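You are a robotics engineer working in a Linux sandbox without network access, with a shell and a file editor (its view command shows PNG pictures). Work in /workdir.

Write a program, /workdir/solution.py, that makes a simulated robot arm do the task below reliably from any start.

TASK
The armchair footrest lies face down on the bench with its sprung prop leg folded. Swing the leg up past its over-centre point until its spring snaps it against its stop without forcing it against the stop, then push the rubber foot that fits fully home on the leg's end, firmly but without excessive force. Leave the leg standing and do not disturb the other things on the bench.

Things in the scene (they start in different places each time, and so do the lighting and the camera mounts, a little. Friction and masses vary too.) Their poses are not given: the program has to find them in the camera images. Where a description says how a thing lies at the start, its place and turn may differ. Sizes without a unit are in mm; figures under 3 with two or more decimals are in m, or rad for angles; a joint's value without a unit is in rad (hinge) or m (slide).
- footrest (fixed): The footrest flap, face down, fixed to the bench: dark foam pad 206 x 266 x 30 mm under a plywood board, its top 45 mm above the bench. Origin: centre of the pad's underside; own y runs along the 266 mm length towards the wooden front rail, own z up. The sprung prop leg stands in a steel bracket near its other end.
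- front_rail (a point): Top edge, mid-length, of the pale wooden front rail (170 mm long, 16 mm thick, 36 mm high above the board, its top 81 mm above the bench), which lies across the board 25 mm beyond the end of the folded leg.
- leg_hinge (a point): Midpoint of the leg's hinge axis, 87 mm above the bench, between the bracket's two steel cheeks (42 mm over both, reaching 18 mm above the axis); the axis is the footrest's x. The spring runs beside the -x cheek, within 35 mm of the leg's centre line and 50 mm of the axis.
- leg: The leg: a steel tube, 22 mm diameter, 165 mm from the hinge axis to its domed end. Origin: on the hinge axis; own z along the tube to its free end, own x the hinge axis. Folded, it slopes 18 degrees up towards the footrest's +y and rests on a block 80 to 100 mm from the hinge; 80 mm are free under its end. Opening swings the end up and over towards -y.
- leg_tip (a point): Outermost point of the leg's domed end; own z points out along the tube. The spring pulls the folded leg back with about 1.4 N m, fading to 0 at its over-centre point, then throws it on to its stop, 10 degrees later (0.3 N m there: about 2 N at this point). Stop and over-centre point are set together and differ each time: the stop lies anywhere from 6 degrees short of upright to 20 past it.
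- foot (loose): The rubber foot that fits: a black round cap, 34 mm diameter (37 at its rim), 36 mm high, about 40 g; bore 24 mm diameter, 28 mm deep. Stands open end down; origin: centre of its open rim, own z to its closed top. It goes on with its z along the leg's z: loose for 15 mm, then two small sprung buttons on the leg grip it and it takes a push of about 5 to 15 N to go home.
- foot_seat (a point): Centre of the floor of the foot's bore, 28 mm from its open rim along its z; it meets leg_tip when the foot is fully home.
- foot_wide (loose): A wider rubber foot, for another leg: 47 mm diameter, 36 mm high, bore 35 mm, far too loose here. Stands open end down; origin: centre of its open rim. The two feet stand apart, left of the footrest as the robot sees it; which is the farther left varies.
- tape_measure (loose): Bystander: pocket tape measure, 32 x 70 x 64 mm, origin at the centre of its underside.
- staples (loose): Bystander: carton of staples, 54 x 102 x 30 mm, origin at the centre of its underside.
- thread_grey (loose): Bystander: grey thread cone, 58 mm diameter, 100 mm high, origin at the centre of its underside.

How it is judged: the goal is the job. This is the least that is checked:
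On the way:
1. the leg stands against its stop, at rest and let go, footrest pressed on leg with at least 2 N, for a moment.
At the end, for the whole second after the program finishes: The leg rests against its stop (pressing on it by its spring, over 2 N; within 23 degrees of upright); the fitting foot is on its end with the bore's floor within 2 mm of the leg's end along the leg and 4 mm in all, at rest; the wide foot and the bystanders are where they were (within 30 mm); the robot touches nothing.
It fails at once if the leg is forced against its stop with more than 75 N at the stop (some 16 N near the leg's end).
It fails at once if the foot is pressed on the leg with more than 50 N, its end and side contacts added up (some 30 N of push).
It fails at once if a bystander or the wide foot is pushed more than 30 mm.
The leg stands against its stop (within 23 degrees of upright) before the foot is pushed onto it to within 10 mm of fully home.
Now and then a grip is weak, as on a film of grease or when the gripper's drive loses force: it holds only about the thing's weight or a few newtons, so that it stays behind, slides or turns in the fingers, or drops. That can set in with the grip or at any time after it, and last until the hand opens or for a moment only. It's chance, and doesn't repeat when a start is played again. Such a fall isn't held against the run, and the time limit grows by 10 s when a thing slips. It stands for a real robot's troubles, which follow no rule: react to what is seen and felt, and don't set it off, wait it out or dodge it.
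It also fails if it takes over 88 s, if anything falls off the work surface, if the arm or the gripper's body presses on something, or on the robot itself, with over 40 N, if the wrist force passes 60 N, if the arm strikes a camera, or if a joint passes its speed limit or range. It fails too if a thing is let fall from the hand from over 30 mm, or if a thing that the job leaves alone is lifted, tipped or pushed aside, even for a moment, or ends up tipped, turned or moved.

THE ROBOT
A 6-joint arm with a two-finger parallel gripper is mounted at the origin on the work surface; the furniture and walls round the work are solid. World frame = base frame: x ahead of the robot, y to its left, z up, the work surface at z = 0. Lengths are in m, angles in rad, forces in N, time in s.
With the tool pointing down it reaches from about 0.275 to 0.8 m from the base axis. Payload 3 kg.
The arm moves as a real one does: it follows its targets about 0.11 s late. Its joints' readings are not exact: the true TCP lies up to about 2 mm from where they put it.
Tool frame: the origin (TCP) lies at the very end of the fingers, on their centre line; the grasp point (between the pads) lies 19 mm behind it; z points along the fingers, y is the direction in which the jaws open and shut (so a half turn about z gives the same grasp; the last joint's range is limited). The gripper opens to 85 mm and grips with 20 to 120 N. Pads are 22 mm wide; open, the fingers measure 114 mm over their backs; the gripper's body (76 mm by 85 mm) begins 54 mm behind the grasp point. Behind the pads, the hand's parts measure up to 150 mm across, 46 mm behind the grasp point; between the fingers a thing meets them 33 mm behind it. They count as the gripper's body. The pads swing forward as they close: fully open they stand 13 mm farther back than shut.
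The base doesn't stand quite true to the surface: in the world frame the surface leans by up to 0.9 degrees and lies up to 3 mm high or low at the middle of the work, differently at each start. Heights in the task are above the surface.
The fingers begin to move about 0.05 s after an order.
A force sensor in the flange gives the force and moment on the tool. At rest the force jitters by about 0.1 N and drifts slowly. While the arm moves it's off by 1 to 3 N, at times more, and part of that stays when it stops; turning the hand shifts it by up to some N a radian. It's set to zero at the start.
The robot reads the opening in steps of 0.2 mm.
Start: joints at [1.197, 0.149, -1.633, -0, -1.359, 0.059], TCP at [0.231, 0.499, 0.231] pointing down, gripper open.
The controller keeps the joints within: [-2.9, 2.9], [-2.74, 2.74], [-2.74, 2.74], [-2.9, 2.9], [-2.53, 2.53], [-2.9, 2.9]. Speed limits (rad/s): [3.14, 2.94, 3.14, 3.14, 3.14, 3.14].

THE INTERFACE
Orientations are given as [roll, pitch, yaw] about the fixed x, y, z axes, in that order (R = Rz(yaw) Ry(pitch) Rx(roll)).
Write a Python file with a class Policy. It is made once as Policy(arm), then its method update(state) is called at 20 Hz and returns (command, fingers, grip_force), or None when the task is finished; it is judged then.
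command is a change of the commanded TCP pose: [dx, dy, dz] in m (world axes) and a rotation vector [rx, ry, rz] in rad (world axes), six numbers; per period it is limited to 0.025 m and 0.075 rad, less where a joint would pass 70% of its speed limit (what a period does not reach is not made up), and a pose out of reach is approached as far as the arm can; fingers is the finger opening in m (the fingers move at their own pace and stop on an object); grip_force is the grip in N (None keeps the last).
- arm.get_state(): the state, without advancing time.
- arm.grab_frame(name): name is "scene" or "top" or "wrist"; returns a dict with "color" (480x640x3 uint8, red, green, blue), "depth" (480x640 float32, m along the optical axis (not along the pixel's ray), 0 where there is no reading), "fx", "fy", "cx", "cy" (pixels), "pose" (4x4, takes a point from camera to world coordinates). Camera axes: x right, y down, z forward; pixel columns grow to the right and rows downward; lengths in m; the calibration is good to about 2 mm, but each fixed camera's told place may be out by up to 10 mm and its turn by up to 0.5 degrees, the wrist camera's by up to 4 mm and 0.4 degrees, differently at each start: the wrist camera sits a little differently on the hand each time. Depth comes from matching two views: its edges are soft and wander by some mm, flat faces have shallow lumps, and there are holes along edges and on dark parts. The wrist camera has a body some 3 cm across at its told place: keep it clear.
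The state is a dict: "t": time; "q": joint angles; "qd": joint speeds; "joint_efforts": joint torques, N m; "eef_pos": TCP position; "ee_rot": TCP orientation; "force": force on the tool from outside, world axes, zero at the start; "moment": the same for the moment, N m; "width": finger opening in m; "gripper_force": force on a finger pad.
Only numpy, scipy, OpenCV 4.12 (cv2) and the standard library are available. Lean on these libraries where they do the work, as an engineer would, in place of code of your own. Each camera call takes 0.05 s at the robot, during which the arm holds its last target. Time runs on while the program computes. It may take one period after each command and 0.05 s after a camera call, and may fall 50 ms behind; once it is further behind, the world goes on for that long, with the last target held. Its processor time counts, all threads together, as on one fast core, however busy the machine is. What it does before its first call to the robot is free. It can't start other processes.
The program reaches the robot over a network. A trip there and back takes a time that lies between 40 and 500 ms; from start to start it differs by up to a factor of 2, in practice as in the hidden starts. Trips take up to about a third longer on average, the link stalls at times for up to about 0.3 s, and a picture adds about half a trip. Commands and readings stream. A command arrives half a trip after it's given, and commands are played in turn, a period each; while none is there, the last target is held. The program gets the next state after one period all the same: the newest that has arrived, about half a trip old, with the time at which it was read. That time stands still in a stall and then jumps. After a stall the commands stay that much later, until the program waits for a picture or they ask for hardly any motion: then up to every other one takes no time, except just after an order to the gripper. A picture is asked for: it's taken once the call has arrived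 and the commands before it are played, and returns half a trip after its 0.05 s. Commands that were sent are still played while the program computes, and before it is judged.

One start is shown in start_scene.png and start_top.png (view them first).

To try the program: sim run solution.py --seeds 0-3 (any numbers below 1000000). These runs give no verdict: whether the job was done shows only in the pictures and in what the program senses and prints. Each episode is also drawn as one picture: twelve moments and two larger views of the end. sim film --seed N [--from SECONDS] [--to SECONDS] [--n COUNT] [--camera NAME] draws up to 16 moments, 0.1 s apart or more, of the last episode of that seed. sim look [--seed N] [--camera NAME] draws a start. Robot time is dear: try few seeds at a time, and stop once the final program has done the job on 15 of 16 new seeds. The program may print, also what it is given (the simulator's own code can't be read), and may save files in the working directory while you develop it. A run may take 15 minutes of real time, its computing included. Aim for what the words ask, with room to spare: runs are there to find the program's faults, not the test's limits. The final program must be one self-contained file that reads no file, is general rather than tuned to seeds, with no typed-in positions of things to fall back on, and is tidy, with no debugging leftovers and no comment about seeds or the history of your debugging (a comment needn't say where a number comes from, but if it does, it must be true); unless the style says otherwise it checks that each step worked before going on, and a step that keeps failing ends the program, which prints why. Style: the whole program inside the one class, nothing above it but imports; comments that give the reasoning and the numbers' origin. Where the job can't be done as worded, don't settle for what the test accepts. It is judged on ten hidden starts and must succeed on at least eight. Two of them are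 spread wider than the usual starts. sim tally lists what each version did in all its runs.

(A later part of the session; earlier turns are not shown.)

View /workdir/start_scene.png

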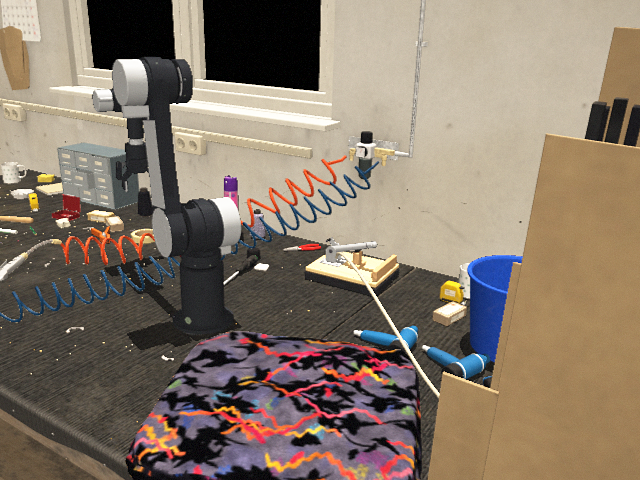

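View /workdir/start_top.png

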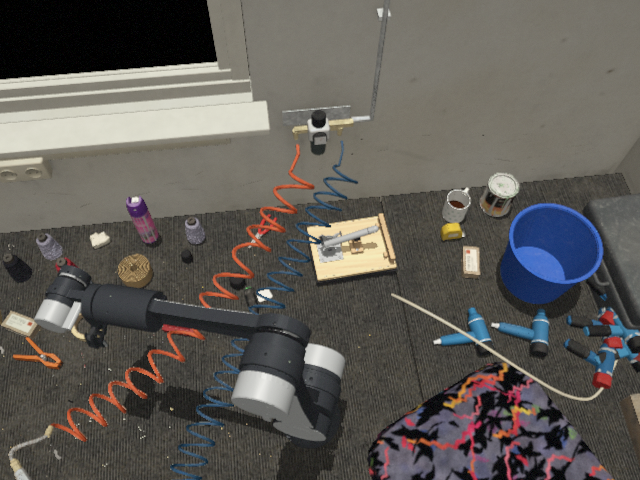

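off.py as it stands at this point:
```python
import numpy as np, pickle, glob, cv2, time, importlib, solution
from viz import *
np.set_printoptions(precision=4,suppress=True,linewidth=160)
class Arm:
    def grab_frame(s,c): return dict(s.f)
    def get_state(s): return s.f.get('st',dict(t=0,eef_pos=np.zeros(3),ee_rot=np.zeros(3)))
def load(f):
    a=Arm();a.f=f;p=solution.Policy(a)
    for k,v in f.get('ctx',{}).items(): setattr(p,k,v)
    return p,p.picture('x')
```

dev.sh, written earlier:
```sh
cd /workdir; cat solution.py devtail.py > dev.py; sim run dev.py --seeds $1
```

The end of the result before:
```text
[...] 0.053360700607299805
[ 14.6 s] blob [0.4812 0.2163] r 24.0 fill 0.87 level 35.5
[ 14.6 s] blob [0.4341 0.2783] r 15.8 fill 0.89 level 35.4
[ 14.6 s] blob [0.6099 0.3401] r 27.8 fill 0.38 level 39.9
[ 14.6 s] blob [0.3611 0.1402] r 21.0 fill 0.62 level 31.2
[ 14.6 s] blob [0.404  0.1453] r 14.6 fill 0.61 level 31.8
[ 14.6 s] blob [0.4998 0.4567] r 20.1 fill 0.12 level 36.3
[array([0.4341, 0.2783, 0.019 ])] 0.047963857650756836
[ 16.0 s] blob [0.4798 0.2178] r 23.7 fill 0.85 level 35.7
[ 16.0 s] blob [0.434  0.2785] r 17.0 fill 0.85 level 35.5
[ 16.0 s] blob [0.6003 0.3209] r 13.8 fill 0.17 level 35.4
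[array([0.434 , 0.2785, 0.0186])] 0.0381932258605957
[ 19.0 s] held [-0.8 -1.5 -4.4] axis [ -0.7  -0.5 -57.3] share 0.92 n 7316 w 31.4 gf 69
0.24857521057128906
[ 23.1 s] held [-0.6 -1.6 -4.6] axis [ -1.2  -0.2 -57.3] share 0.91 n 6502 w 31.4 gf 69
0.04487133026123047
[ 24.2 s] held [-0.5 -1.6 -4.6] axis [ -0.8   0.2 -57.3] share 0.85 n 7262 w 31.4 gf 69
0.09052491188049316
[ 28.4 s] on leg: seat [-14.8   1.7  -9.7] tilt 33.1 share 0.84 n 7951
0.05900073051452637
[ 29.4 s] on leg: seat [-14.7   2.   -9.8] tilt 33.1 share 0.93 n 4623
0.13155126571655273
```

```bash
cd /workdir; sh dev.sh 0-3 | grep -v blob
cat > tr.py <<'E'
import pickle,sys,numpy as np
np.set_printoptions(precision=2,suppress=True,linewidth=160)
t=np.array(pickle.load(open(sys.argv[1],'rb'))[2]);t[:,1:3]*=1e3;t[:,6]*=1e3
for r in t[::int(sys.argv[2])]:print(r)
E
```

```text
seed 0: ran (44.08 s, 0.07 s of it while the program computed)
  peaks (forces smoothed over 0.04 s; joint_speed as a share of its limit): {'wrist_N': 33.08, 'joint_speed': 0.46}
  printed:
    [  5.3 s] hinge [ 0.5543 -0.1113  0.0894] along [-0.288 -0.958 -0.01 ] top [-0.253 -0.967  0.   ]
    [ 10.6 s] leg 69.7 side 0.1 r 154.2 good 2986/3019 dome 1240 spread 16 tool [ 19.5   0.8 -12.5]
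    [ 11.6 s] leg 78.0 side 0.1 r 154.2 good 4195/4240 dome 2046 spread 17 tool [ 19.6   1.  -13.7]
    [ 12.4 s] leg 82.0 side 0.1 r 154.2 good 4094/4155 dome 2138 spread 16 tool [ 19.7   0.4 -14.6]
    [ 13.3 s] leg 86.1 side 0.1 r 154.3 good 2859/2903 dome 2195 spread 17 tool [ 20.1  -0.1 -14.9]
    [ 14.2 s] leg 90.1 side 0.0 r 154.3 good 898/898 dome 40 spread 10 tool [ 20.1  -0.  -13.3]
    [ 15.0 s] leg 94.2 side 0.3 r 154.3 good 3782/3828 dome 2254 spread 17 tool [ 20.2  -0.1 -15.1]
    [ 15.9 s] leg 105.5 side 0.3 r 154.3 good 2816/2866 dome 2698 spread 17 tool [ 40.   -0.3 -14.2]
    [ 16.8 s] leg 105.5 side 0.5 r 154.3 good 1642/1674 dome 1605 spread 18 tool [45.3 -1.  26. ]
    [ 19.8 s] yaw 90 clearance 0.033
    [ 24.9 s] held [-2.3  2.  -4.5] axis [ -1.3   0.5 -57.3] share 0.91 n 7217 w 31.4 gf 69
    [ 28.4 s] held [-2.2  2.5 -4.8] axis [ -1.5   0.3 -57.3] share 0.89 n 6124 w 31.4 gf 69
    [ 28.4 s] leg 105.5 side 0.5 r 154.1 good 1749/1782 dome 688 spread 16 tool [-1.   2.1 65.6]
    [ 40.6 s] push firm left -2.1 peak 22.3 side [1.5 3.7]
    [ 42.7 s] on leg: seat [-0.1  1.1  0.7] tilt 2.9 share 0.94 n 3278
    [ 42.7 s] done
    saved /workdir/data/r_389719.pkl
seed 1: ran (52.77 s, 0.26 s of it while the program computed)
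  peaks (forces smoothed over 0.04 s; joint_speed as a share of its limit): {'wrist_N': 32.94, 'joint_speed': 0.46}
  printed:
    [  5.7 s] hinge [ 0.5274 -0.1927  0.0867] along [ 0.267 -0.964 -0.004] top [ 0.282 -0.959  0.   ]
    [ 10.9 s] leg 69.9 side -0.6 r 153.8 good 6061/6114 dome 2136 spread 17 tool [ 20.7   0.7 -13.6]
    [ 11.8 s] leg 78.3 side -0.7 r 153.8 good 5303/5367 dome 2251 spread 17 tool [ 20.9   0.3 -13.9]
    [ 12.7 s] leg 82.2 side -0.7 r 153.8 good 5258/5308 dome 2284 spread 17 tool [ 21.    0.3 -13.6]
    [ 13.5 s] leg 92.6 side -0.5 r 153.9 good 3176/3230 dome 2645 spread 17 tool [ 38.1   0.1 -13.7]
    [ 14.3 s] leg 92.6 side -0.7 r 153.9 good 1713/1752 dome 1647 spread 18 tool [42.1  0.4 25.5]
    [ 17.6 s] yaw 70 clearance 0.009
    [ 22.4 s] held [-1.3 -1.6 -4.5] axis [ -1.3  -0.  -57.3] share 0.93 n 7299 w 31.6 gf 69
    [ 26.6 s] held [-1.2 -1.6 -3.9] axis [ -1.5  -0.7 -57.3] share 0.89 n 6887 w 33.9 gf 5
    [ 26.6 s] leg 92.7 side -0.9 r 153.9 good 1160/1191 dome 637 spread 17 tool [ 0.2 -1.3 64.6]
    [ 38.5 s] push no end left -4.1 peak 2.2 side [1.5 1.5]
    [ 39.2 s] held [-1.7 -1.3 -9.4] axis [  2.    0.4 -57.3] share 0.84 n 5464 w 31.8 gf 70
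    [ 39.2 s] on leg: seat [-0.   0.6 -1.7] tilt 4.0 share 0.92 n 4644
    [ 41.0 s] on leg: seat [ 0.9  0.2 -3.9] tilt 3.5 share 0.89 n 3630
    [ 50.2 s] push firm left -2.7 peak 21.9 side [2.4 3.6]
    [ 51.3 s] on leg: seat [ 0.6 -0.5  0.7] tilt 1.1 share 0.91 n 3564
    [ 51.3 s] done
    saved /workdir/data/r_373319.pkl
seed 2: ran (43.33 s, 0.07 s of it while the program computed)
  peaks (forces smoothed over 0.04 s; joint_speed as a share of its limit): {'wrist_N': 24.72, 'joint_speed': 0.48}
  printed:
    [  5.4 s] hinge [ 0.5326 -0.1782  0.0832] along [-0.242 -0.97  -0.015] top [-0.24  -0.971  0.   ]
    [ 10.6 s] leg 69.6 side 0.6 r 154.9 good 5895/5967 dome 1922 spread 17 tool [ 18.4   0.3 -14. ]
    [ 11.6 s] leg 77.8 side 0.5 r 154.9 good 5379/5458 dome 2092 spread 17 tool [ 18.6  -0.1 -15.1]
    [ 12.4 s] leg 81.9 side 0.6 r 154.9 good 4734/4844 dome 2113 spread 16 tool [ 18.8  -0.7 -15.3]
    [ 13.2 s] leg 85.9 side 0.5 r 154.9 good 3936/4013 dome 1655 spread 16 tool [ 19.   -0.6 -15.1]
    [ 14.0 s] leg 99.4 side 0.5 r 154.5 good 1358/1371 dome 1290 spread 19 tool [ 44.5  -0.6 -14.2]
    [ 14.9 s] leg 99.4 side 0.5 r 154.5 good 801/818 dome 776 spread 19 tool [49.  -0.5 25.9]
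    [ 17.9 s] yaw 110 clearance 0.029
    [ 23.0 s] held [-0.7  1.6 -5.1] axis [ -1.4  -0.  -57.3] share 0.92 n 7439 w 31.6 gf 69
    [ 27.5 s] held [-0.7  1.7 -5.6] axis [ -1.5   1.3 -57.3] share 0.93 n 5387 w 31.6 gf 69
    [ 27.5 s] leg 99.0 side 0.5 r 155.0 good 1013/1088 dome 273 spread 17 tool [-0.3  1.7 64.2]
    [ 39.9 s] push firm left -2.5 peak 24.1 side [1.3 6.1]
    [ 41.9 s] on leg: seat [0.1 1.2 1.3] tilt 1.9 share 0.89 n 2804
    [ 41.9 s] done
    saved /workdir/data/r_410329.pkl
seed 3: stopped at 17.96 s: the arm or the gripper's body pressed on something with over 40 N (arm wrist2 on window_c0) (17.96 s)
  peaks (forces smoothed over 0.04 s; joint_speed as a share of its limit): {'wrist_N': 12.95, 'joint_speed': 0.58}
  printed:
    [  5.9 s] hinge [ 0.5753 -0.2281  0.0863] along [ 0.048 -0.999 -0.004] top [ 0.05  -0.999  0.   ]
    [ 11.1 s] leg 72.0 side -0.0 r 153.5 good 6265/6321 dome 2423 spread 17 tool [ 22.3   2.7 -18.2]
    [ 11.9 s] leg 77.8 side 0.0 r 153.4 good 5714/5771 dome 2541 spread 17 tool [ 22.8  -1.  -19.1]
    [ 12.7 s] leg 86.9 side -0.0 r 153.3 good 3692/3750 dome 2886 spread 17 tool [ 37.2  -1.4 -19.4]
    [ 13.6 s] leg 86.8 side 0.1 r 153.3 good 1872/1913 dome 1784 spread 17 tool [ 46.3 -10.9  18.3]
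seed 0 drawn, picture: /workdir/pics/film_12_0.png
seed 1 drawn, picture: /workdir/pics/film_12_1.png
seed 2 drawn, picture: /workdir/pics/film_12_2.png
seed 3 drawn, picture: /workdir/pics/film_12_3.png
4 run
```

```bash
cd /workdir; cat > lg.py <<'E'
import pickle,sys,numpy as np
np.set_printoptions(precision=2,suppress=True,linewidth=170)
log=pickle.load(open(sys.argv[1],'rb'))[1]
for st,p,R,o in log[::int(sys.argv[4])]:
    if float(sys.argv[2])<=st['t']<=float(sys.argv[3]): print('%.2f'%st['t'],(st['eef_pos']*1e3).round(1),((p-st['eef_pos'])*1e3).round(1),'F',(st['force']@R).round(1),'w %.1f gf %.0f'%(st['width']*1e3,st['gripper_force']),st['q'])
E
python3 lg.py data/r_389719.pkl 29 42.5 4; python3 lg.py data/r_373319.pkl 21 41 8;  python3 lg.py data/r_373319.pkl 49 52 2; sim film --seed 3 --from 10 --to 18 --n 9 --camera top
```

View /workdir/pics/film_12_3.png

```text
29.19 [567.9 -59.1 284. ] [ -2.   -4.8 -19.9] F [-0.1 -1.   2. ] w 31.4 gf 69 [ 0.1   0.25 -1.47 -0.26 -1.54 -1.16]
29.40 [566.3 -62.6 270.1] [-0.5 -1.4 -6. ] F [ 0.1 -1.3  2.4] w 31.4 gf 69 [ 0.09  0.25 -1.49 -0.26 -1.51 -1.16]
29.59 [565.8 -63.8 264.7] [ 0.  -0.2 -0.6] F [ 0.4 -2.3  2.1] w 31.4 gf 69 [ 0.09  0.25 -1.5  -0.26 -1.5  -1.16]
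29.80 [566.1 -63.8 264.6] [-0.2 -0.3 -1.1] F [ 0.5 -1.8  2. ] w 31.4 gf 69 [ 0.09  0.25 -1.5  -0.27 -1.5  -1.16]
30.00 [566.2 -63.8 264.3] [-0.4 -0.6 -2. ] F [ 0.7 -1.4  2.2] w 31.4 gf 69 [ 0.09  0.25 -1.5  -0.27 -1.5  -1.16]
30.15 [565.8 -63.8 263.2] [-0.2 -0.8 -1.7] F [ 0.1 -1.1  1.6] w 31.4 gf 69 [ 0.09  0.25 -1.51 -0.27 -1.5  -1.16]
30.40 [565.8 -64.  262.3] [-0.2 -0.7 -1.4] F [ 0.5 -0.6  1.8] w 31.4 gf 69 [ 0.09  0.25 -1.51 -0.27 -1.5  -1.16]
30.60 [565.7 -64.7 261.9] [-0.2 -0.4 -2.2] F [ 0.1 -0.3  1.5] w 31.4 gf 69 [ 0.09  0.25 -1.51 -0.27 -1.49 -1.16]
30.80 [565.6 -64.8 260.9] [-0.2 -0.6 -2.3] F [ 0.3 -1.   1.6] w 31.4 gf 69 [ 0.09  0.25 -1.51 -0.27 -1.49 -1.16]
31.00 [565.6 -64.9 259.9] [-0.2 -0.7 -2.5] F [-0.3 -1.   1.4] w 31.4 gf 69 [ 0.09  0.25 -1.51 -0.27 -1.49 -1.16]
31.20 [565.5 -65.6 258.2] [-0.3 -0.4 -2. ] F [ 0.5 -0.7  1.8] w 31.4 gf 69 [ 0.09  0.25 -1.51 -0.27 -1.49 -1.16]
31.40 [565.4 -65.8 257.1] [-0.3 -0.4 -2. ] F [ 0.4 -0.6  2. ] w 31.4 gf 69 [ 0.09  0.25 -1.52 -0.27 -1.49 -1.16]
31.60 [565.4 -66.1 256.1] [-0.3 -0.4 -2.2] F [ 0.1 -1.1  2. ] w 31.4 gf 69 [ 0.09  0.25 -1.52 -0.27 -1.48 -1.16]
31.80 [565.3 -66.4 255.1] [-0.3 -0.5 -2.3] F [-0.2 -1.   1.5] w 31.4 gf 69 [ 0.09  0.25 -1.52 -0.27 -1.48 -1.16]
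32.00 [565.2 -66.6 254.1] [-0.2 -0.4 -1.9] F [ 0.6 -0.7  1.8] w 31.4 gf 69 [ 0.08  0.25 -1.52 -0.27 -1.48 -1.16]
32.20 [565.2 -66.7 253.7] [-0.3 -0.5 -2.6] F [ 0.3 -0.9  1.7] w 31.4 gf 69 [ 0.08  0.25 -1.52 -0.27 -1.48 -1.16]
32.40 [565.  -66.9 252.1] [-0.3 -0.6 -2.2] F [ 1.1 -1.3  1.6] w 31.4 gf 69 [ 0.08  0.25 -1.52 -0.27 -1.48 -1.16]
32.60 [564.9 -67.2 251. ] [-0.3 -0.7 -2.3] F [-0.3 -1.1  2. ] w 31.4 gf 69 [ 0.08  0.25 -1.53 -0.27 -1.47 -1.15]
32.80 [564.9 -67.5 250. ] [-0.3 -0.7 -2.4] F [-0.2 -1.4  1.7] w 31.4 gf 69 [ 0.08  0.25 -1.53 -0.27 -1.47 -1.15]
33.00 [564.8 -67.7 249. ] [-0.2 -0.6 -2.2] F [-0.3 -1.7  0.9] w 31.4 gf 69 [ 0.08  0.25 -1.53 -0.27 -1.47 -1.15]
33.20 [564.7 -68.  248.2] [-0.2 -0.6 -2.2] F [-0.  -1.3  0.9] w 31.4 gf 69 [ 0.08  0.25 -1.53 -0.27 -1.47 -1.15]
33.40 [564.8 -68.1 247.6] [-0.4 -0.6 -2.3] F [ 0.6 -0.7 -0.1] w 31.4 gf 69 [ 0.08  0.25 -1.53 -0.27 -1.47 -1.15]
33.60 [564.9 -68.2 246.4] [-0.5 -0.7 -1.9] F [ 0.4  0.1 -1.4] w 31.4 gf 70 [ 0.08  0.25 -1.53 -0.27 -1.46 -1.15]
33.80 [564.8 -68.4 245.6] [-0.5 -0.7 -1.9] F [ 0.8  0.5 -2.7] w 31.4 gf 70 [ 0.08  0.25 -1.54 -0.27 -1.46 -1.15]
33.99 [564.5 -68.7 244.8] [-0.3 -0.7 -1.8] F [ 0.3  1.1 -0.7] w 31.4 gf 70 [ 0.08  0.25 -1.54 -0.27 -1.46 -1.15]
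34.20 [564.5 -68.8 244.2] [-0.3 -0.8 -2. ] F [0.9 1.3 1.5] w 31.4 gf 69 [ 0.08  0.25 -1.54 -0.27 -1.46 -1.15]
34.40 [564.4 -69.  243.6] [-0.2 -0.8 -2.2] F [ 0.8  1.7 -1.7] w 31.4 gf 70 [ 0.08  0.25 -1.54 -0.27 -1.46 -1.15]
34.60 [564.3 -69.2 242.2] [-0.1 -0.8 -1.6] F [ 0.6  1.7 -2.2] w 31.4 gf 70 [ 0.08  0.25 -1.54 -0.27 -1.46 -1.15]
34.80 [564.2 -69.5 241.2] [-0.  -0.7 -1.3] F [0.9 1.9 0. ] w 31.4 gf 70 [ 0.08  0.26 -1.54 -0.27 -1.45 -1.15]
35.00 [564.2 -69.7 240.7] [-0.  -0.7 -1.7] F [ 1.4  1.  -0.7] w 31.4 gf 70 [ 0.08  0.26 -1.54 -0.27 -1.45 -1.15]
35.20 [564.2 -69.9 240.2] [-0.1 -0.7 -1.9] F [1.1 0.6 1.3] w 31.4 gf 70 [ 0.08  0.26 -1.54 -0.27 -1.45 -1.15]
35.40 [564.3 -69.9 239.7] [-0.2 -0.9 -2.2] F [ 0.   0.3 -0.8] w 31.4 gf 70 [ 0.08  0.26 -1.55 -0.27 -1.45 -1.15]
35.60 [564.1 -70.7 238.5] [-0.1 -0.3 -1.7] F [ 0.3 -0.3 -1.1] w 31.4 gf 70 [ 0.08  0.26 -1.55 -0.27 -1.45 -1.15]
35.80 [564.2 -70.8 237.7] [-0.2 -0.3 -1.4] F [-0.2 -0.7 -3.5] w 31.4 gf 70 [ 0.08  0.26 -1.55 -0.27 -1.45 -1.15]
36.00 [564.1 -70.8 236.9] [-0.1 -0.4 -1. ] F [-0.9 -0.2 -3.3] w 31.4 gf 70 [ 0.08  0.26 -1.55 -0.27 -1.45 -1.15]
36.20 [564.  -70.8 236.5] [-0.1 -0.5 -0.8] F [-0.7  1.  -0.4] w 31.4 gf 70 [ 0.08  0.26 -1.55 -0.27 -1.44 -1.15]
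36.40 [564.  -70.8 236.1] [-0.1 -0.6 -0.8] F [-0.1  0.9 -0.4] w 31.4 gf 70 [ 0.08  0.26 -1.55 -0.27 -1.44 -1.15]
36.60 [564.  -71.1 236. ] [-0.1 -0.3 -0.9] F [ 0.9 -0.4 -1.6] w 31.4 gf 70 [ 0.08  0.26 -1.55 -0.27 -1.44 -1.15]
36.80 [564.  -71.3 235.8] [-0.1 -0.2 -1.1] F [ 1.1 -1.3  0.1] w 31.4 gf 70 [ 0.08  0.26 -1.55 -0.27 -1.44 -1.15]
37.00 [563.9 -71.3 235.3] [-0.  -0.2 -0.9] F [1.1 0.6 1.5] w 31.4 gf 70 [ 0.08  0.26 -1.55 -0.27 -1.44 -1.15]
37.20 [563.9 -71.6 235.1] [-0.1 -0.  -0.9] F [ 0.6 -0.3 -3.8] w 31.4 gf 70 [ 0.08  0.26 -1.55 -0.27 -1.44 -1.15]
37.39 [563.9 -71.6 235. ] [-0.1 -0.1 -1.2] F [ 0.4 -0.5 -3.3] w 31.4 gf 70 [ 0.08  0.26 -1.55 -0.27 -1.44 -1.15]
37.60 [563.9 -71.6 234.4] [-0.1 -0.2 -0.8] F [-0.2 -0.4 -0.9] w 31.4 gf 70 [ 0.08  0.26 -1.55 -0.27 -1.44 -1.15]
37.79 [564.  -71.6 234.3] [-0.2 -0.3 -1. ] F [-0.7 -0.4 -2.1] w 31.4 gf 70 [ 0.08  0.26 -1.55 -0.27 -1.44 -1.15]
38.00 [563.9 -71.6 233.8] [-0.1 -0.3 -0.8] F [-0.1  0.3  1.4] w 31.4 gf 70 [ 0.08  0.26 -1.55 -0.27 -1.44 -1.15]
38.20 [563.8 -71.8 233.7] [-0.1 -0.2 -0.9] F [-0.2 -0.   0.5] w 31.4 gf 70 [ 0.08  0.26 -1.56 -0.27 -1.44 -1.15]
38.40 [563.8 -72.1 233.7] [-0.1  0.  -1.2] F [ 1.  -0.1 -0.2] w 31.4 gf 70 [ 0.08  0.26 -1.56 -0.27 -1.44 -1.15]
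38.59 [564.1 -72.1 233.6] [-0.4 -0.1 -1.5] F [ 0.7 -0.9 -0.7] w 31.4 gf 70 [ 0.08  0.26 -1.56 -0.27 -1.44 -1.15]
38.80 [564.  -72.1 233.4] [-0.4 -0.2 -1.5] F [ 0.7 -1.6 -5.6] w 31.4 gf 70 [ 0.08  0.26 -1.56 -0.27 -1.44 -1.15]
39.00 [564.  -72.1 233.2] [-0.4 -0.2 -1.6] F [ 0.4 -1.6 -6.4] w 31.4 gf 70 [ 0.08  0.26 -1.56 -0.27 -1.44 -1.15]
39.20 [564.  -72.1 233. ] [-0.4 -0.3 -1.7] F [ 0.6 -2.  -7.2] w 31.4 gf 70 [ 0.08  0.26 -1.56 -0.27 -1.44 -1.15]
39.40 [564.1 -72.1 233. ] [-0.5 -0.4 -2. ] F [ 0.2 -2.2 -9.2] w 31.4 gf 71 [ 0.08  0.26 -1.56 -0.27 -1.44 -1.15]
39.60 [564.1 -72.1 232.9] [-0.5 -0.5 -2.2] F [  0.5  -2.8 -11.3] w 31.4 gf 71 [ 0.08  0.26 -1.56 -0.27 -1.44 -1.15]
39.80 [564.1 -72.1 232.8] [-0.6 -0.6 -2.4] F [  0.3  -3.5 -13.3] w 31.4 gf 71 [ 0.08  0.26 -1.56 -0.27 -1.43 -1.15]
40.00 [564.2 -72.1 232.8] [-0.6 -0.6 -2.6] F [  0.2  -3.7 -15.5] w 31.4 gf 71 [ 0.08  0.26 -1.56 -0.27 -1.43 -1.15]
40.19 [564.2 -72.  232.7] [-0.7 -0.7 -2.8] F [  0.   -3.9 -17.2] w 31.4 gf 71 [ 0.08  0.26 -1.56 -0.27 -1.43 -1.15]
40.40 [564.2 -72.  232.7] [-0.7 -0.7 -2.9] F [ -0.2  -4.5 -18.8] w 31.4 gf 72 [ 0.08  0.26 -1.56 -0.27 -1.43 -1.15]
40.60 [564.2 -72.  232.6] [-0.7 -0.7 -2.8] F [  0.1  -5.  -19.9] w 31.4 gf 72 [ 0.08  0.26 -1.56 -0.27 -1.43 -1.15]
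40.80 [564.2 -72.  232.6] [-0.5 -0.  -0. ] F [ -0.2  -4.9 -19.7] w 31.4 gf 72 [ 0.08  0.26 -1.56 -0.27 -1.43 -1.15]
40.99 [564.2 -72.  232.6] [-0.5 -0.  -0. ] F [ -0.1  -5.  -19.7] w 31.4 gf 72 [ 0.08  0.26 -1.56 -0.27 -1.43 -1.15]
41.19 [564.1 -72.1 231.7] [-0.4  0.   0.9] F [ 0.7 -0.6  1.6] w 59.0 gf 0 [ 0.08  0.26 -1.56 -0.27 -1.43 -1.15]
41.40 [564.1 -72.1 231.7] [-0.4  0.   0.9] F [ 0.5 -0.6  1.5] w 60.1 gf 0 [ 0.08  0.26 -1.56 -0.27 -1.43 -1.15]
41.60 [563.3 -72.2 231.8] [ 1.8  2.9 14.1] F [ 1.2 -1.   1.7] w 60.1 gf 0 [ 0.08  0.26 -1.56 -0.27 -1.44 -1.15]
41.80 [562.6 -72.1 238.1] [ 5.1  8.4 34. ] F [-0.5 -1.3  2.3] w 60.1 gf 0 [ 0.08  0.26 -1.55 -0.27 -1.45 -1.16]
42.00 [566.7 -68.  264.2] [ 2.9  8.  26.3] F [ 0.  -0.3  1.8] w 60.1 gf 0 [ 0.08  0.25 -1.5  -0.25 -1.5  -1.17]
42.19 [569.5 -63.  287.6] [0.2 3.3 3.9] F [ 0.4 -0.2  1.5] w 60.1 gf 0 [ 0.08  0.24 -1.46 -0.24 -1.54 -1.18]
42.40 [569.8 -60.2 291.8] [-0.1  0.4 -0.3] F [-0.3 -1.2  1.8] w 60.1 gf 0 [ 0.08  0.24 -1.45 -0.24 -1.55 -1.18]
21.22 [433.8 278.1  13.1] [ 0.  -0.4 -0.6] F [ -4.5  -4.7 -33.1] w 31.8 gf 67 [ 0.63  0.32 -1.91  0.01 -0.92 -0.6 ]
21.62 [433.8 278.1  13.1] [ 0.1 -0.5  5.9] F [ -4.7  -4.9 -32.7] w 31.8 gf 67 [ 0.63  0.32 -1.91  0.01 -0.92 -0.6 ]
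22.02 [430.4 275.7  29.1] [3.7 1.9 8.4] F [ 0.4 -0.1  0.7] w 31.6 gf 69 [ 0.63  0.29 -1.91  0.01 -0.96 -0.6 ]
22.53 [433.5 278.   37.7] [-0.  -0.8  7. ] F [0.8 0.  0.7] w 31.6 gf 69 [ 0.63  0.28 -1.9   0.01 -0.97 -0.6 ]
22.94 [431.6 276.1  66.5] [-2.6 -1.8 29.7] F [1.4 0.3 0.4] w 31.6 gf 69 [ 0.63  0.23 -1.9   0.01 -1.03 -0.62]
23.34 [424.8 271.9 139.7] [-5.5 -3.8 46.7] F [ 1.  -0.6  1. ] w 33.9 gf 5 [ 0.63  0.12 -1.86  0.   -1.18 -0.67]
23.74 [411.  263.1 244.2] [-11.2 -12.3  55.2] F [0.6 0.8 0.8] w 33.9 gf 5 [ 0.64 -0.01 -1.77 -0.01 -1.39 -0.75]
24.14 [398.  203.2 338.6] [  4.2 -68.8   7.2] F [ 2.9  0.2 -1.2] w 33.9 gf 5 [ 0.56 -0.15 -1.72 -0.02 -1.58 -0.94]
24.54 [410.8  74.9 356.5] [  5.9 -67.9  -6.8] F [1.2 2.1 1.6] w 33.9 gf 5 [ 0.28 -0.23 -1.76 -0.03 -1.62 -1.32]
24.94 [423.6 -47.  354.1] [ 14.5 -58.  -10.1] F [2.8 1.8 0.9] w 33.9 gf 5 [ 0.   -0.22 -1.75 -0.05 -1.61 -1.7 ]
25.33 [ 453.4 -140.5  342.8] [ 30.3 -25.5 -25.1] F [1.9 1.2 0.4] w 33.9 gf 5 [-0.19 -0.1  -1.67 -0.06 -1.55 -1.97]
25.74 [ 507.8 -168.7  314.8] [ 17.4 -11.5 -10. ] F [1.6 1.8 0.5] w 33.9 gf 5 [-0.22  0.06 -1.57 -0.06 -1.49 -2.05]
26.13 [ 528.6 -180.4  305.9] [ 0.4 -1.2 -1.2] F [2.2 1.2 1. ] w 33.9 gf 5 [-0.24  0.13 -1.52 -0.06 -1.48 -2.07]
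26.54 [ 528.8 -181.3  305.2] [ 0.2 -0.3 -1. ] F [2.  2.2 1. ] w 33.9 gf 5 [-0.24  0.13 -1.52 -0.06 -1.48 -2.07]
27.05 [ 531.8 -182.7  299.2] [ -2.7   0.2 -18.1] F [ 2.2  1.9 -1.1] w 33.9 gf 5 [-0.24  0.13 -1.53 -0.06 -1.46 -2.07]
27.45 [ 529.2 -183.   270.9] [-0.1  0.2 -2.5] F [2.1 2.4 1. ] w 33.9 gf 5 [-0.24  0.14 -1.58 -0.07 -1.41 -2.07]
27.85 [ 529.2 -183.2  269.1] [-0.1  0.3 -0.7] F [ 2.4  2.  -0.2] w 33.9 gf 5 [-0.24  0.14 -1.58 -0.07 -1.41 -2.07]
28.25 [ 529.  -183.1  267.9] [ 0.   0.1 -1.6] F [1.9 2.5 0.4] w 33.9 gf 5 [-0.24  0.14 -1.58 -0.07 -1.4  -2.07]
28.65 [ 529.1 -183.1  266.2] [-0.  0. -2.] F [1.8 1.9 0.2] w 33.9 gf 5 [-0.24  0.14 -1.58 -0.07 -1.4  -2.07]
29.05 [ 529.1 -183.1  263.7] [-0.1 -0.1 -1.9] F [2.5 3.2 0.4] w 33.9 gf 5 [-0.24  0.14 -1.59 -0.07 -1.39 -2.07]
29.45 [ 529.1 -183.1  261.3] [-0.1 -0.2 -1.9] F [ 2.2  2.2 -0. ] w 33.9 gf 5 [-0.24  0.14 -1.59 -0.07 -1.39 -2.07]
29.85 [ 529.2 -183.1  258.9] [-0.1 -0.3 -1.9] F [1.9 2.3 0.1] w 33.9 gf 5 [-0.24  0.14 -1.6  -0.07 -1.39 -2.07]
30.25 [ 529.2 -183.1  256.5] [-0.2 -0.5 -1.9] F [ 2.9  2.2 -0.1] w 33.9 gf 5 [-0.24  0.14 -1.6  -0.07 -1.38 -2.07]
30.65 [ 529.2 -183.5  254.2] [-0.1 -0.2 -2. ] F [ 2.9  2.7 -0.3] w 33.9 gf 5 [-0.24  0.14 -1.6  -0.07 -1.38 -2.07]
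31.05 [ 529.2 -183.4  252.1] [-0.2 -0.3 -1.6] F [2.2 2.3 0.3] w 33.9 gf 5 [-0.24  0.14 -1.61 -0.07 -1.37 -2.07]
31.45 [ 529.2 -183.4  250.5] [-0.2 -0.3 -1.6] F [ 1.7  1.5 -1.1] w 33.9 gf 5 [-0.24  0.14 -1.61 -0.07 -1.37 -2.07]
31.85 [ 529.2 -183.4  248.9] [-0.2 -0.4 -1.5] F [ 2.7  1.1 -1.2] w 33.9 gf 5 [-0.24  0.15 -1.61 -0.07 -1.37 -2.07]
32.24 [ 529.2 -183.4  247.3] [-0.2 -0.5 -1.6] F [ 1.8  1.5 -1. ] w 33.9 gf 5 [-0.24  0.15 -1.61 -0.07 -1.36 -2.07]
32.65 [ 529.3 -183.4  245.7] [-0.3 -0.6 -1.5] F [ 2.1  1.2 -1.1] w 33.9 gf 5 [-0.24  0.15 -1.62 -0.07 -1.36 -2.07]
33.05 [ 529.2 -184.2  244.5] [-0.2  0.1 -1.9] F [ 2.5  1.5 -5.3] w 31.8 gf 69 [-0.24  0.15 -1.62 -0.07 -1.36 -2.07]
33.44 [ 529.1 -183.8  242.4] [-0.1 -0.3 -1.4] F [1.5 1.4 0.7] w 31.8 gf 69 [-0.24  0.15 -1.62 -0.07 -1.35 -2.07]
33.85 [ 529.1 -183.8  241.1] [-0.1 -0.4 -1.2] F [ 2.1  1.5 -3.2] w 31.8 gf 70 [-0.24  0.15 -1.62 -0.07 -1.35 -2.07]
34.25 [ 529.1 -183.8  240. ] [-0.1 -0.4 -0.8] F [1.5 1.5 0.2] w 31.8 gf 69 [-0.24  0.15 -1.62 -0.07 -1.35 -2.07]
34.65 [ 529.1 -183.8  239.2] [-0.1 -0.5 -0.7] F [ 1.5  1.2 -1.3] w 31.8 gf 69 [-0.24  0.15 -1.62 -0.07 -1.35 -2.07]
35.05 [ 529.1 -183.8  238.8] [-0.1 -0.5 -0.8] F [1.8 1.1 0.8] w 31.8 gf 69 [-0.24  0.15 -1.62 -0.07 -1.35 -2.07]
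35.45 [ 529.2 -183.8  238.5] [-0.2 -0.5 -1.1] F [ 2.5  0.7 -0.9] w 31.8 gf 70 [-0.24  0.15 -1.63 -0.07 -1.35 -2.07]
35.85 [ 529.2 -184.3  237.6] [-0.2  0.  -0.8] F [ 3.7  1.5 -4.7] w 31.8 gf 70 [-0.24  0.15 -1.63 -0.07 -1.34 -2.07]
36.25 [ 529.  -184.3  236.9] [-0.  -0.1 -0.7] F [ 2.7  1.6 -1.9] w 31.8 gf 70 [-0.24  0.15 -1.63 -0.07 -1.34 -2.07]
36.65 [ 529.  -184.3  236.3] [-0.  -0.1 -0.7] F [1.8 2.3 0.4] w 31.8 gf 70 [-0.24  0.15 -1.63 -0.07 -1.34 -2.07]
37.05 [ 529.1 -184.3  236.1] [-0.1 -0.1 -1.2] F [ 1.4  1.8 -1.9] w 31.8 gf 70 [-0.24  0.15 -1.63 -0.07 -1.34 -2.07]
37.45 [ 529.  -184.3  235. ] [-0.1 -0.1 -0.6] F [ 1.6  2.5 -0.6] w 31.8 gf 70 [-0.24  0.15 -1.63 -0.07 -1.34 -2.07]
37.85 [ 529.  -184.3  234.3] [-0.  -0.2 -0.6] F [2.1 2.2 0.2] w 31.8 gf 70 [-0.24  0.15 -1.63 -0.07 -1.34 -2.07]
38.25 [ 529.1 -184.3  234. ] [-0.1 -0.2 -0.8] F [2.1 2.5 1.9] w 31.8 gf 69 [-0.24  0.15 -1.63 -0.07 -1.34 -2.07]
38.65 [ 528.9 -184.5  233.6] [ 0.1  0.  -0.4] F [2.  3.8 2.5] w 31.8 gf 70 [-0.24  0.15 -1.63 -0.07 -1.34 -2.07]
39.04 [ 528.9 -184.6  233.6] [ 0.1  0.1 -0.4] F [2.1 4.  1.8] w 31.8 gf 70 [-0.24  0.15 -1.63 -0.07 -1.34 -2.07]
39.61 [ 528.9 -184.6  233.7] [ 0.1  0.1 -0.4] F [ 1.8  2.8 -0.7] w 60.1 gf 0 [-0.24  0.15 -1.63 -0.07 -1.34 -2.07]
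40.00 [ 528.9 -184.6  233.7] [-0.3  0.5 20.1] F [ 2.1  2.6 -0.7] w 60.1 gf 0 [-0.24  0.15 -1.63 -0.07 -1.34 -2.07]
40.41 [ 529.3 -181.8  268.8] [-1.3 -1.3 26.6] F [ 1.8  2.6 -0.3] w 60.1 gf 0 [-0.24  0.15 -1.57 -0.06 -1.42 -2.08]
40.80 [ 528.2 -182.8  295.4] [-0.3 -0.3 -0.1] F [2.4 2.4 0.6] w 60.1 gf 0 [-0.25  0.14 -1.52 -0.05 -1.47 -2.09]
49.05 [ 528.4 -184.9  258.1] [-0.5 -0.  -2.3] F [  0.8   1.4 -14.7] w -0.0 gf 7 [-0.25  0.15 -1.58 -0.04 -1.4  -2.09]
49.16 [ 528.4 -184.9  258. ] [-0.5 -0.  -2.4] F [  0.5   1.1 -15.8] w -0.0 gf 7 [-0.25  0.15 -1.58 -0.04 -1.4  -2.09]
49.26 [ 528.4 -184.9  258. ] [-0.6 -0.  -2.6] F [  1.    1.  -16.5] w -0.0 gf 8 [-0.25  0.15 -1.58 -0.04 -1.4  -2.09]
49.36 [ 528.4 -184.9  258. ] [-0.6 -0.  -2.7] F [  0.7   0.5 -17.4] w -0.0 gf 8 [-0.25  0.15 -1.58 -0.04 -1.4  -2.09]
49.46 [ 528.4 -184.9  257.9] [-0.6 -0.  -2.8] F [  0.6   0.2 -18.2] w -0.0 gf 9 [-0.25  0.15 -1.58 -0.04 -1.4  -2.09]
49.55 [ 528.4 -184.9  257.9] [-0.6 -0.  -2.9] F [  0.6   0.  -19.4] w -0.0 gf 9 [-0.25  0.15 -1.58 -0.04 -1.4  -2.09]
49.65 [ 528.5 -184.9  257.9] [-0.6 -0.  -3. ] F [  1.   -0.2 -19.9] w -0.0 gf 9 [-0.25  0.15 -1.58 -0.04 -1.4  -2.09]
49.76 [ 528.5 -184.9  257.8] [-0.7 -0.1 -3. ] F [  0.3  -0.8 -19.9] w -0.0 gf 9 [-0.25  0.15 -1.58 -0.04 -1.4  -2.09]
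49.86 [ 528.4 -184.9  257.8] [-0.6 -0.1 -3. ] F [  0.1  -0.9 -21.4] w -0.0 gf 10 [-0.25  0.15 -1.58 -0.04 -1.4  -2.09]
49.96 [ 528.4 -184.9  257.7] [-0.6 -0.1 -3. ] F [  0.6  -1.4 -21.7] w -0.0 gf 10 [-0.25  0.15 -1.58 -0.04 -1.4  -2.09]
50.06 [ 528.4 -184.9  257.7] [-0.6 -0.1 -3. ] F [  0.2  -1.3 -22.1] w -0.0 gf 10 [-0.25  0.15 -1.58 -0.04 -1.4  -2.09]
50.16 [ 528.4 -184.9  257.7] [-0.6 -0.1 -2.5] F [  0.2  -1.3 -22.2] w -0.0 gf 10 [-0.25  0.15 -1.58 -0.04 -1.4  -2.09]
50.26 [ 528.4 -184.9  257.7] [-0.6  0.  -0.5] F [  0.2  -1.3 -22.2] w -0.0 gf 10 [-0.25  0.15 -1.58 -0.04 -1.4  -2.09]
50.35 [ 528.4 -184.9  257.7] [-0.6  0.1  1.3] F [  0.2  -1.3 -22. ] w -0.0 gf 10 [-0.25  0.15 -1.58 -0.04 -1.4  -2.09]
50.46 [ 528.4 -184.9  257.7] [-0.6  0.5  9.7] F [  0.3  -1.6 -21.8] w 0.6 gf 10 [-0.25  0.15 -1.58 -0.04 -1.4  -2.09]
50.56 [ 527.6 -184.9  258. ] [ 0.3  1.  21.6] F [  0.9  -1.5 -15.1] w 14.3 gf 7 [-0.25  0.15 -1.58 -0.05 -1.4  -2.09]
50.66 [ 525.8 -184.4  261.5] [ 2.1  1.1 29.1] F [2.4 1.9 0.8] w 29.6 gf 0 [-0.25  0.15 -1.58 -0.05 -1.42 -2.09]
50.76 [ 525.8 -184.4  272.5] [ 2.1  1.3 22.8] F [1.5 2.7 1. ] w 44.5 gf 0 [-0.25  0.15 -1.55 -0.05 -1.44 -2.09]
50.86 [ 527.2 -184.8  286. ] [0.7 1.7 9.4] F [ 2.1  2.6 -0.5] w 59.0 gf 0 [-0.25  0.15 -1.53 -0.05 -1.46 -2.09]
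50.96 [ 527.8 -184.9  293.3] [0.1 1.8 2.1] F [ 2.1  2.2 -1.2] w 60.1 gf 0 [-0.25  0.14 -1.52 -0.05 -1.47 -2.09]
51.06 [ 527.8 -184.1  294.6] [0.2 1.  0.8] F [ 2.7  2.4 -0.3] w 60.1 gf 0 [-0.25  0.14 -1.52 -0.05 -1.47 -2.09]
51.16 [ 527.7 -183.5  294.8] [0.2 0.4 0.6] F [2.5 1.9 0.3] w 60.1 gf 0 [-0.25  0.14 -1.52 -0.05 -1.47 -2.09]
picture: /workdir/pics/part_0_3.png
```

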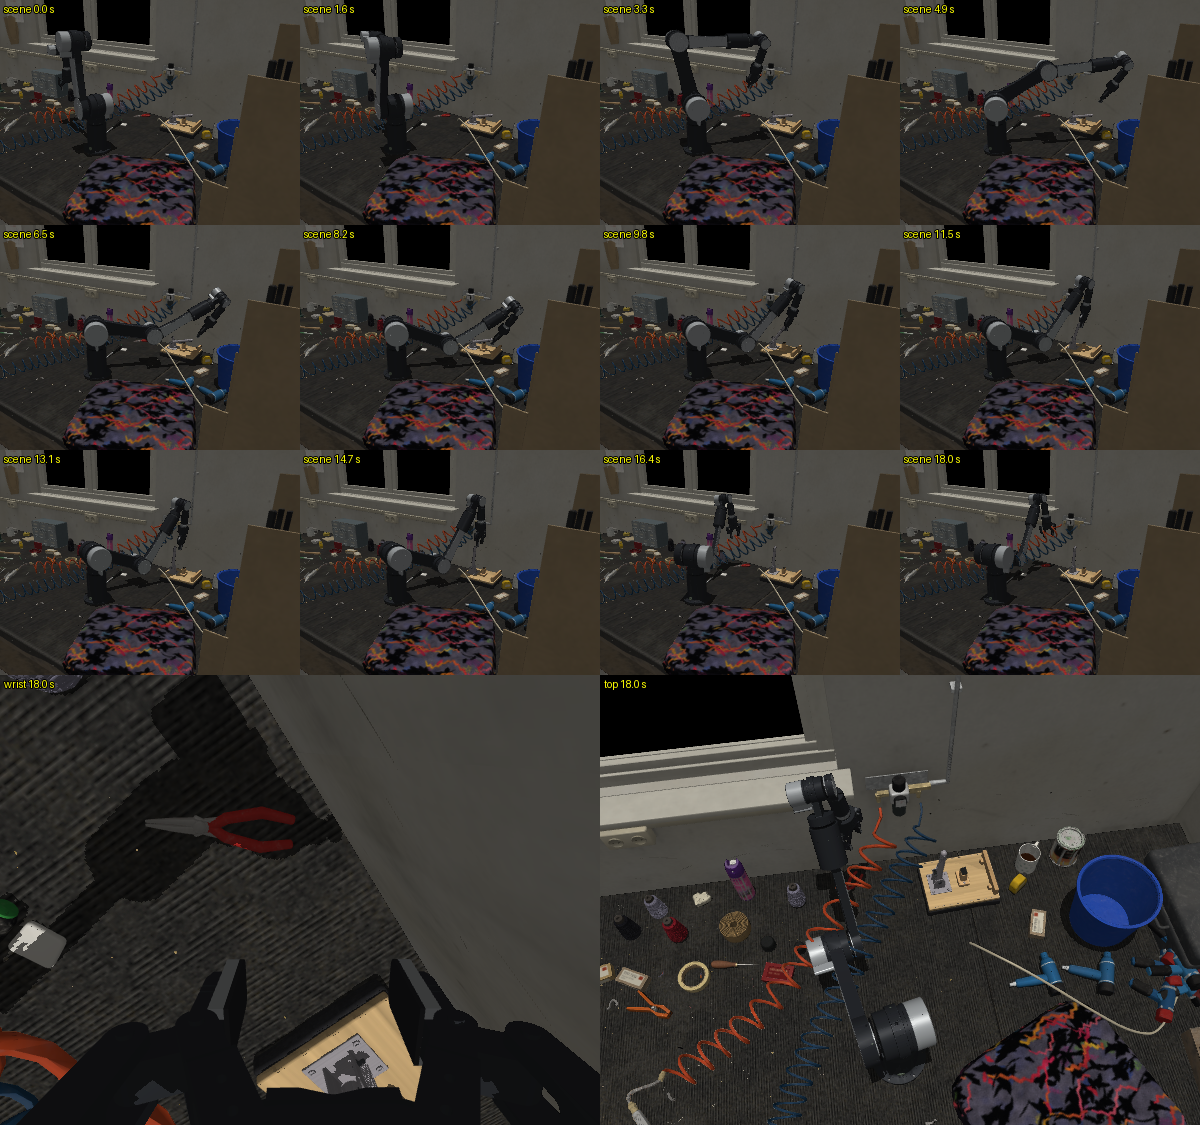

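```bash
cd /workdir; cat > kin.py <<'E'
import pickle,glob,numpy as np
from scipy.spatial.transform import Rotation as R
np.set_printoptions(precision=4,suppress=True,linewidth=170)
S=[]
for n in glob.glob('data/r_*'): S+=[l[0] for l in pickle.load(open(n,'rb'))[1][::5]]
for n in glob.glob('data/e_*'): S+=pickle.load(open(n,'rb'))[1][::3]
ax=np.array([[0,0,1],[0,1,0],[0,-1,0],[0,0,1],[0,-1,0],[0,0,1.]])
A=[];b=[];E=[]
for s in S:
    M=[np.eye(3)]
    for a,q in zip(ax,s['q']): M.append(M[-1]@R.from_rotvec(a*q).as_matrix())
    E.append(R.from_matrix(M[-1].T@R.from_euler('xyz',s['ee_rot']).as_matrix()).as_matrix())
    A.append(np.c_[M[0][:,2],M[1][:,0],M[1][:,1],M[2][:,2],M[2][:,0],M[3][:,2],M[3][:,0],M[4][:,1],M[5][:,2],M[5][:,0]]);b.append(s['eef_pos'])
print(np.mean(E,0),np.std(E,0).max())
A=np.vstack(A);b=np.hstack(b);x=np.linalg.lstsq(A,b,rcond=None)[0];print(x,np.abs(A@x-b).max())
E
python3 kin.py
```

```text
[[-1. -0.  0.]
 [ 0. -1.  0.]
 [ 0.  0.  1.]] 2.526826008438098e-16
[ 0.283  -0.      0.0181  0.3768  0.      0.5043  0.     -0.0504  0.3186 -0.    ] 3.2890357104520263e-15
```

```bash
cd /workdir; cat > v6.py <<'E'
from off import *
fr=pickle.load(open('data/r_373319.pkl','rb'))[0]
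ims=[]
for i in (7,8,10):
    p,f=load(fr[i]);m=p.solid(f);c=f['color'][...,::-1].copy();c2=c.copy();c2[~m]=(0,255,0);ims.append(np.vstack([c,c2]))
    z=f['points'][...,2];k=m&(z>.06)&(f['depth']>.19)&(f['points'][...,0]<.5)&(f['points'][...,1]<.4)
    if k.any():print(k.sum(),np.percentile(f['hsv'][k],[5,25,50,75,95],axis=0))
cv2.imwrite('a.png',np.hstack(ims))
E
python3 v6.py
```

View /workdir/a.png

```text
4100 [[ 16.  86. 255.]
 [ 18.  97. 255.]
 [ 19. 105. 255.]
 [ 20. 111. 255.]
 [ 21. 122. 255.]]
168 [[111.    30.35  57.  ]
 [113.    38.    58.  ]
 [114.    48.    60.  ]
 [117.    57.    75.  ]
 [120.    65.    79.  ]]
```

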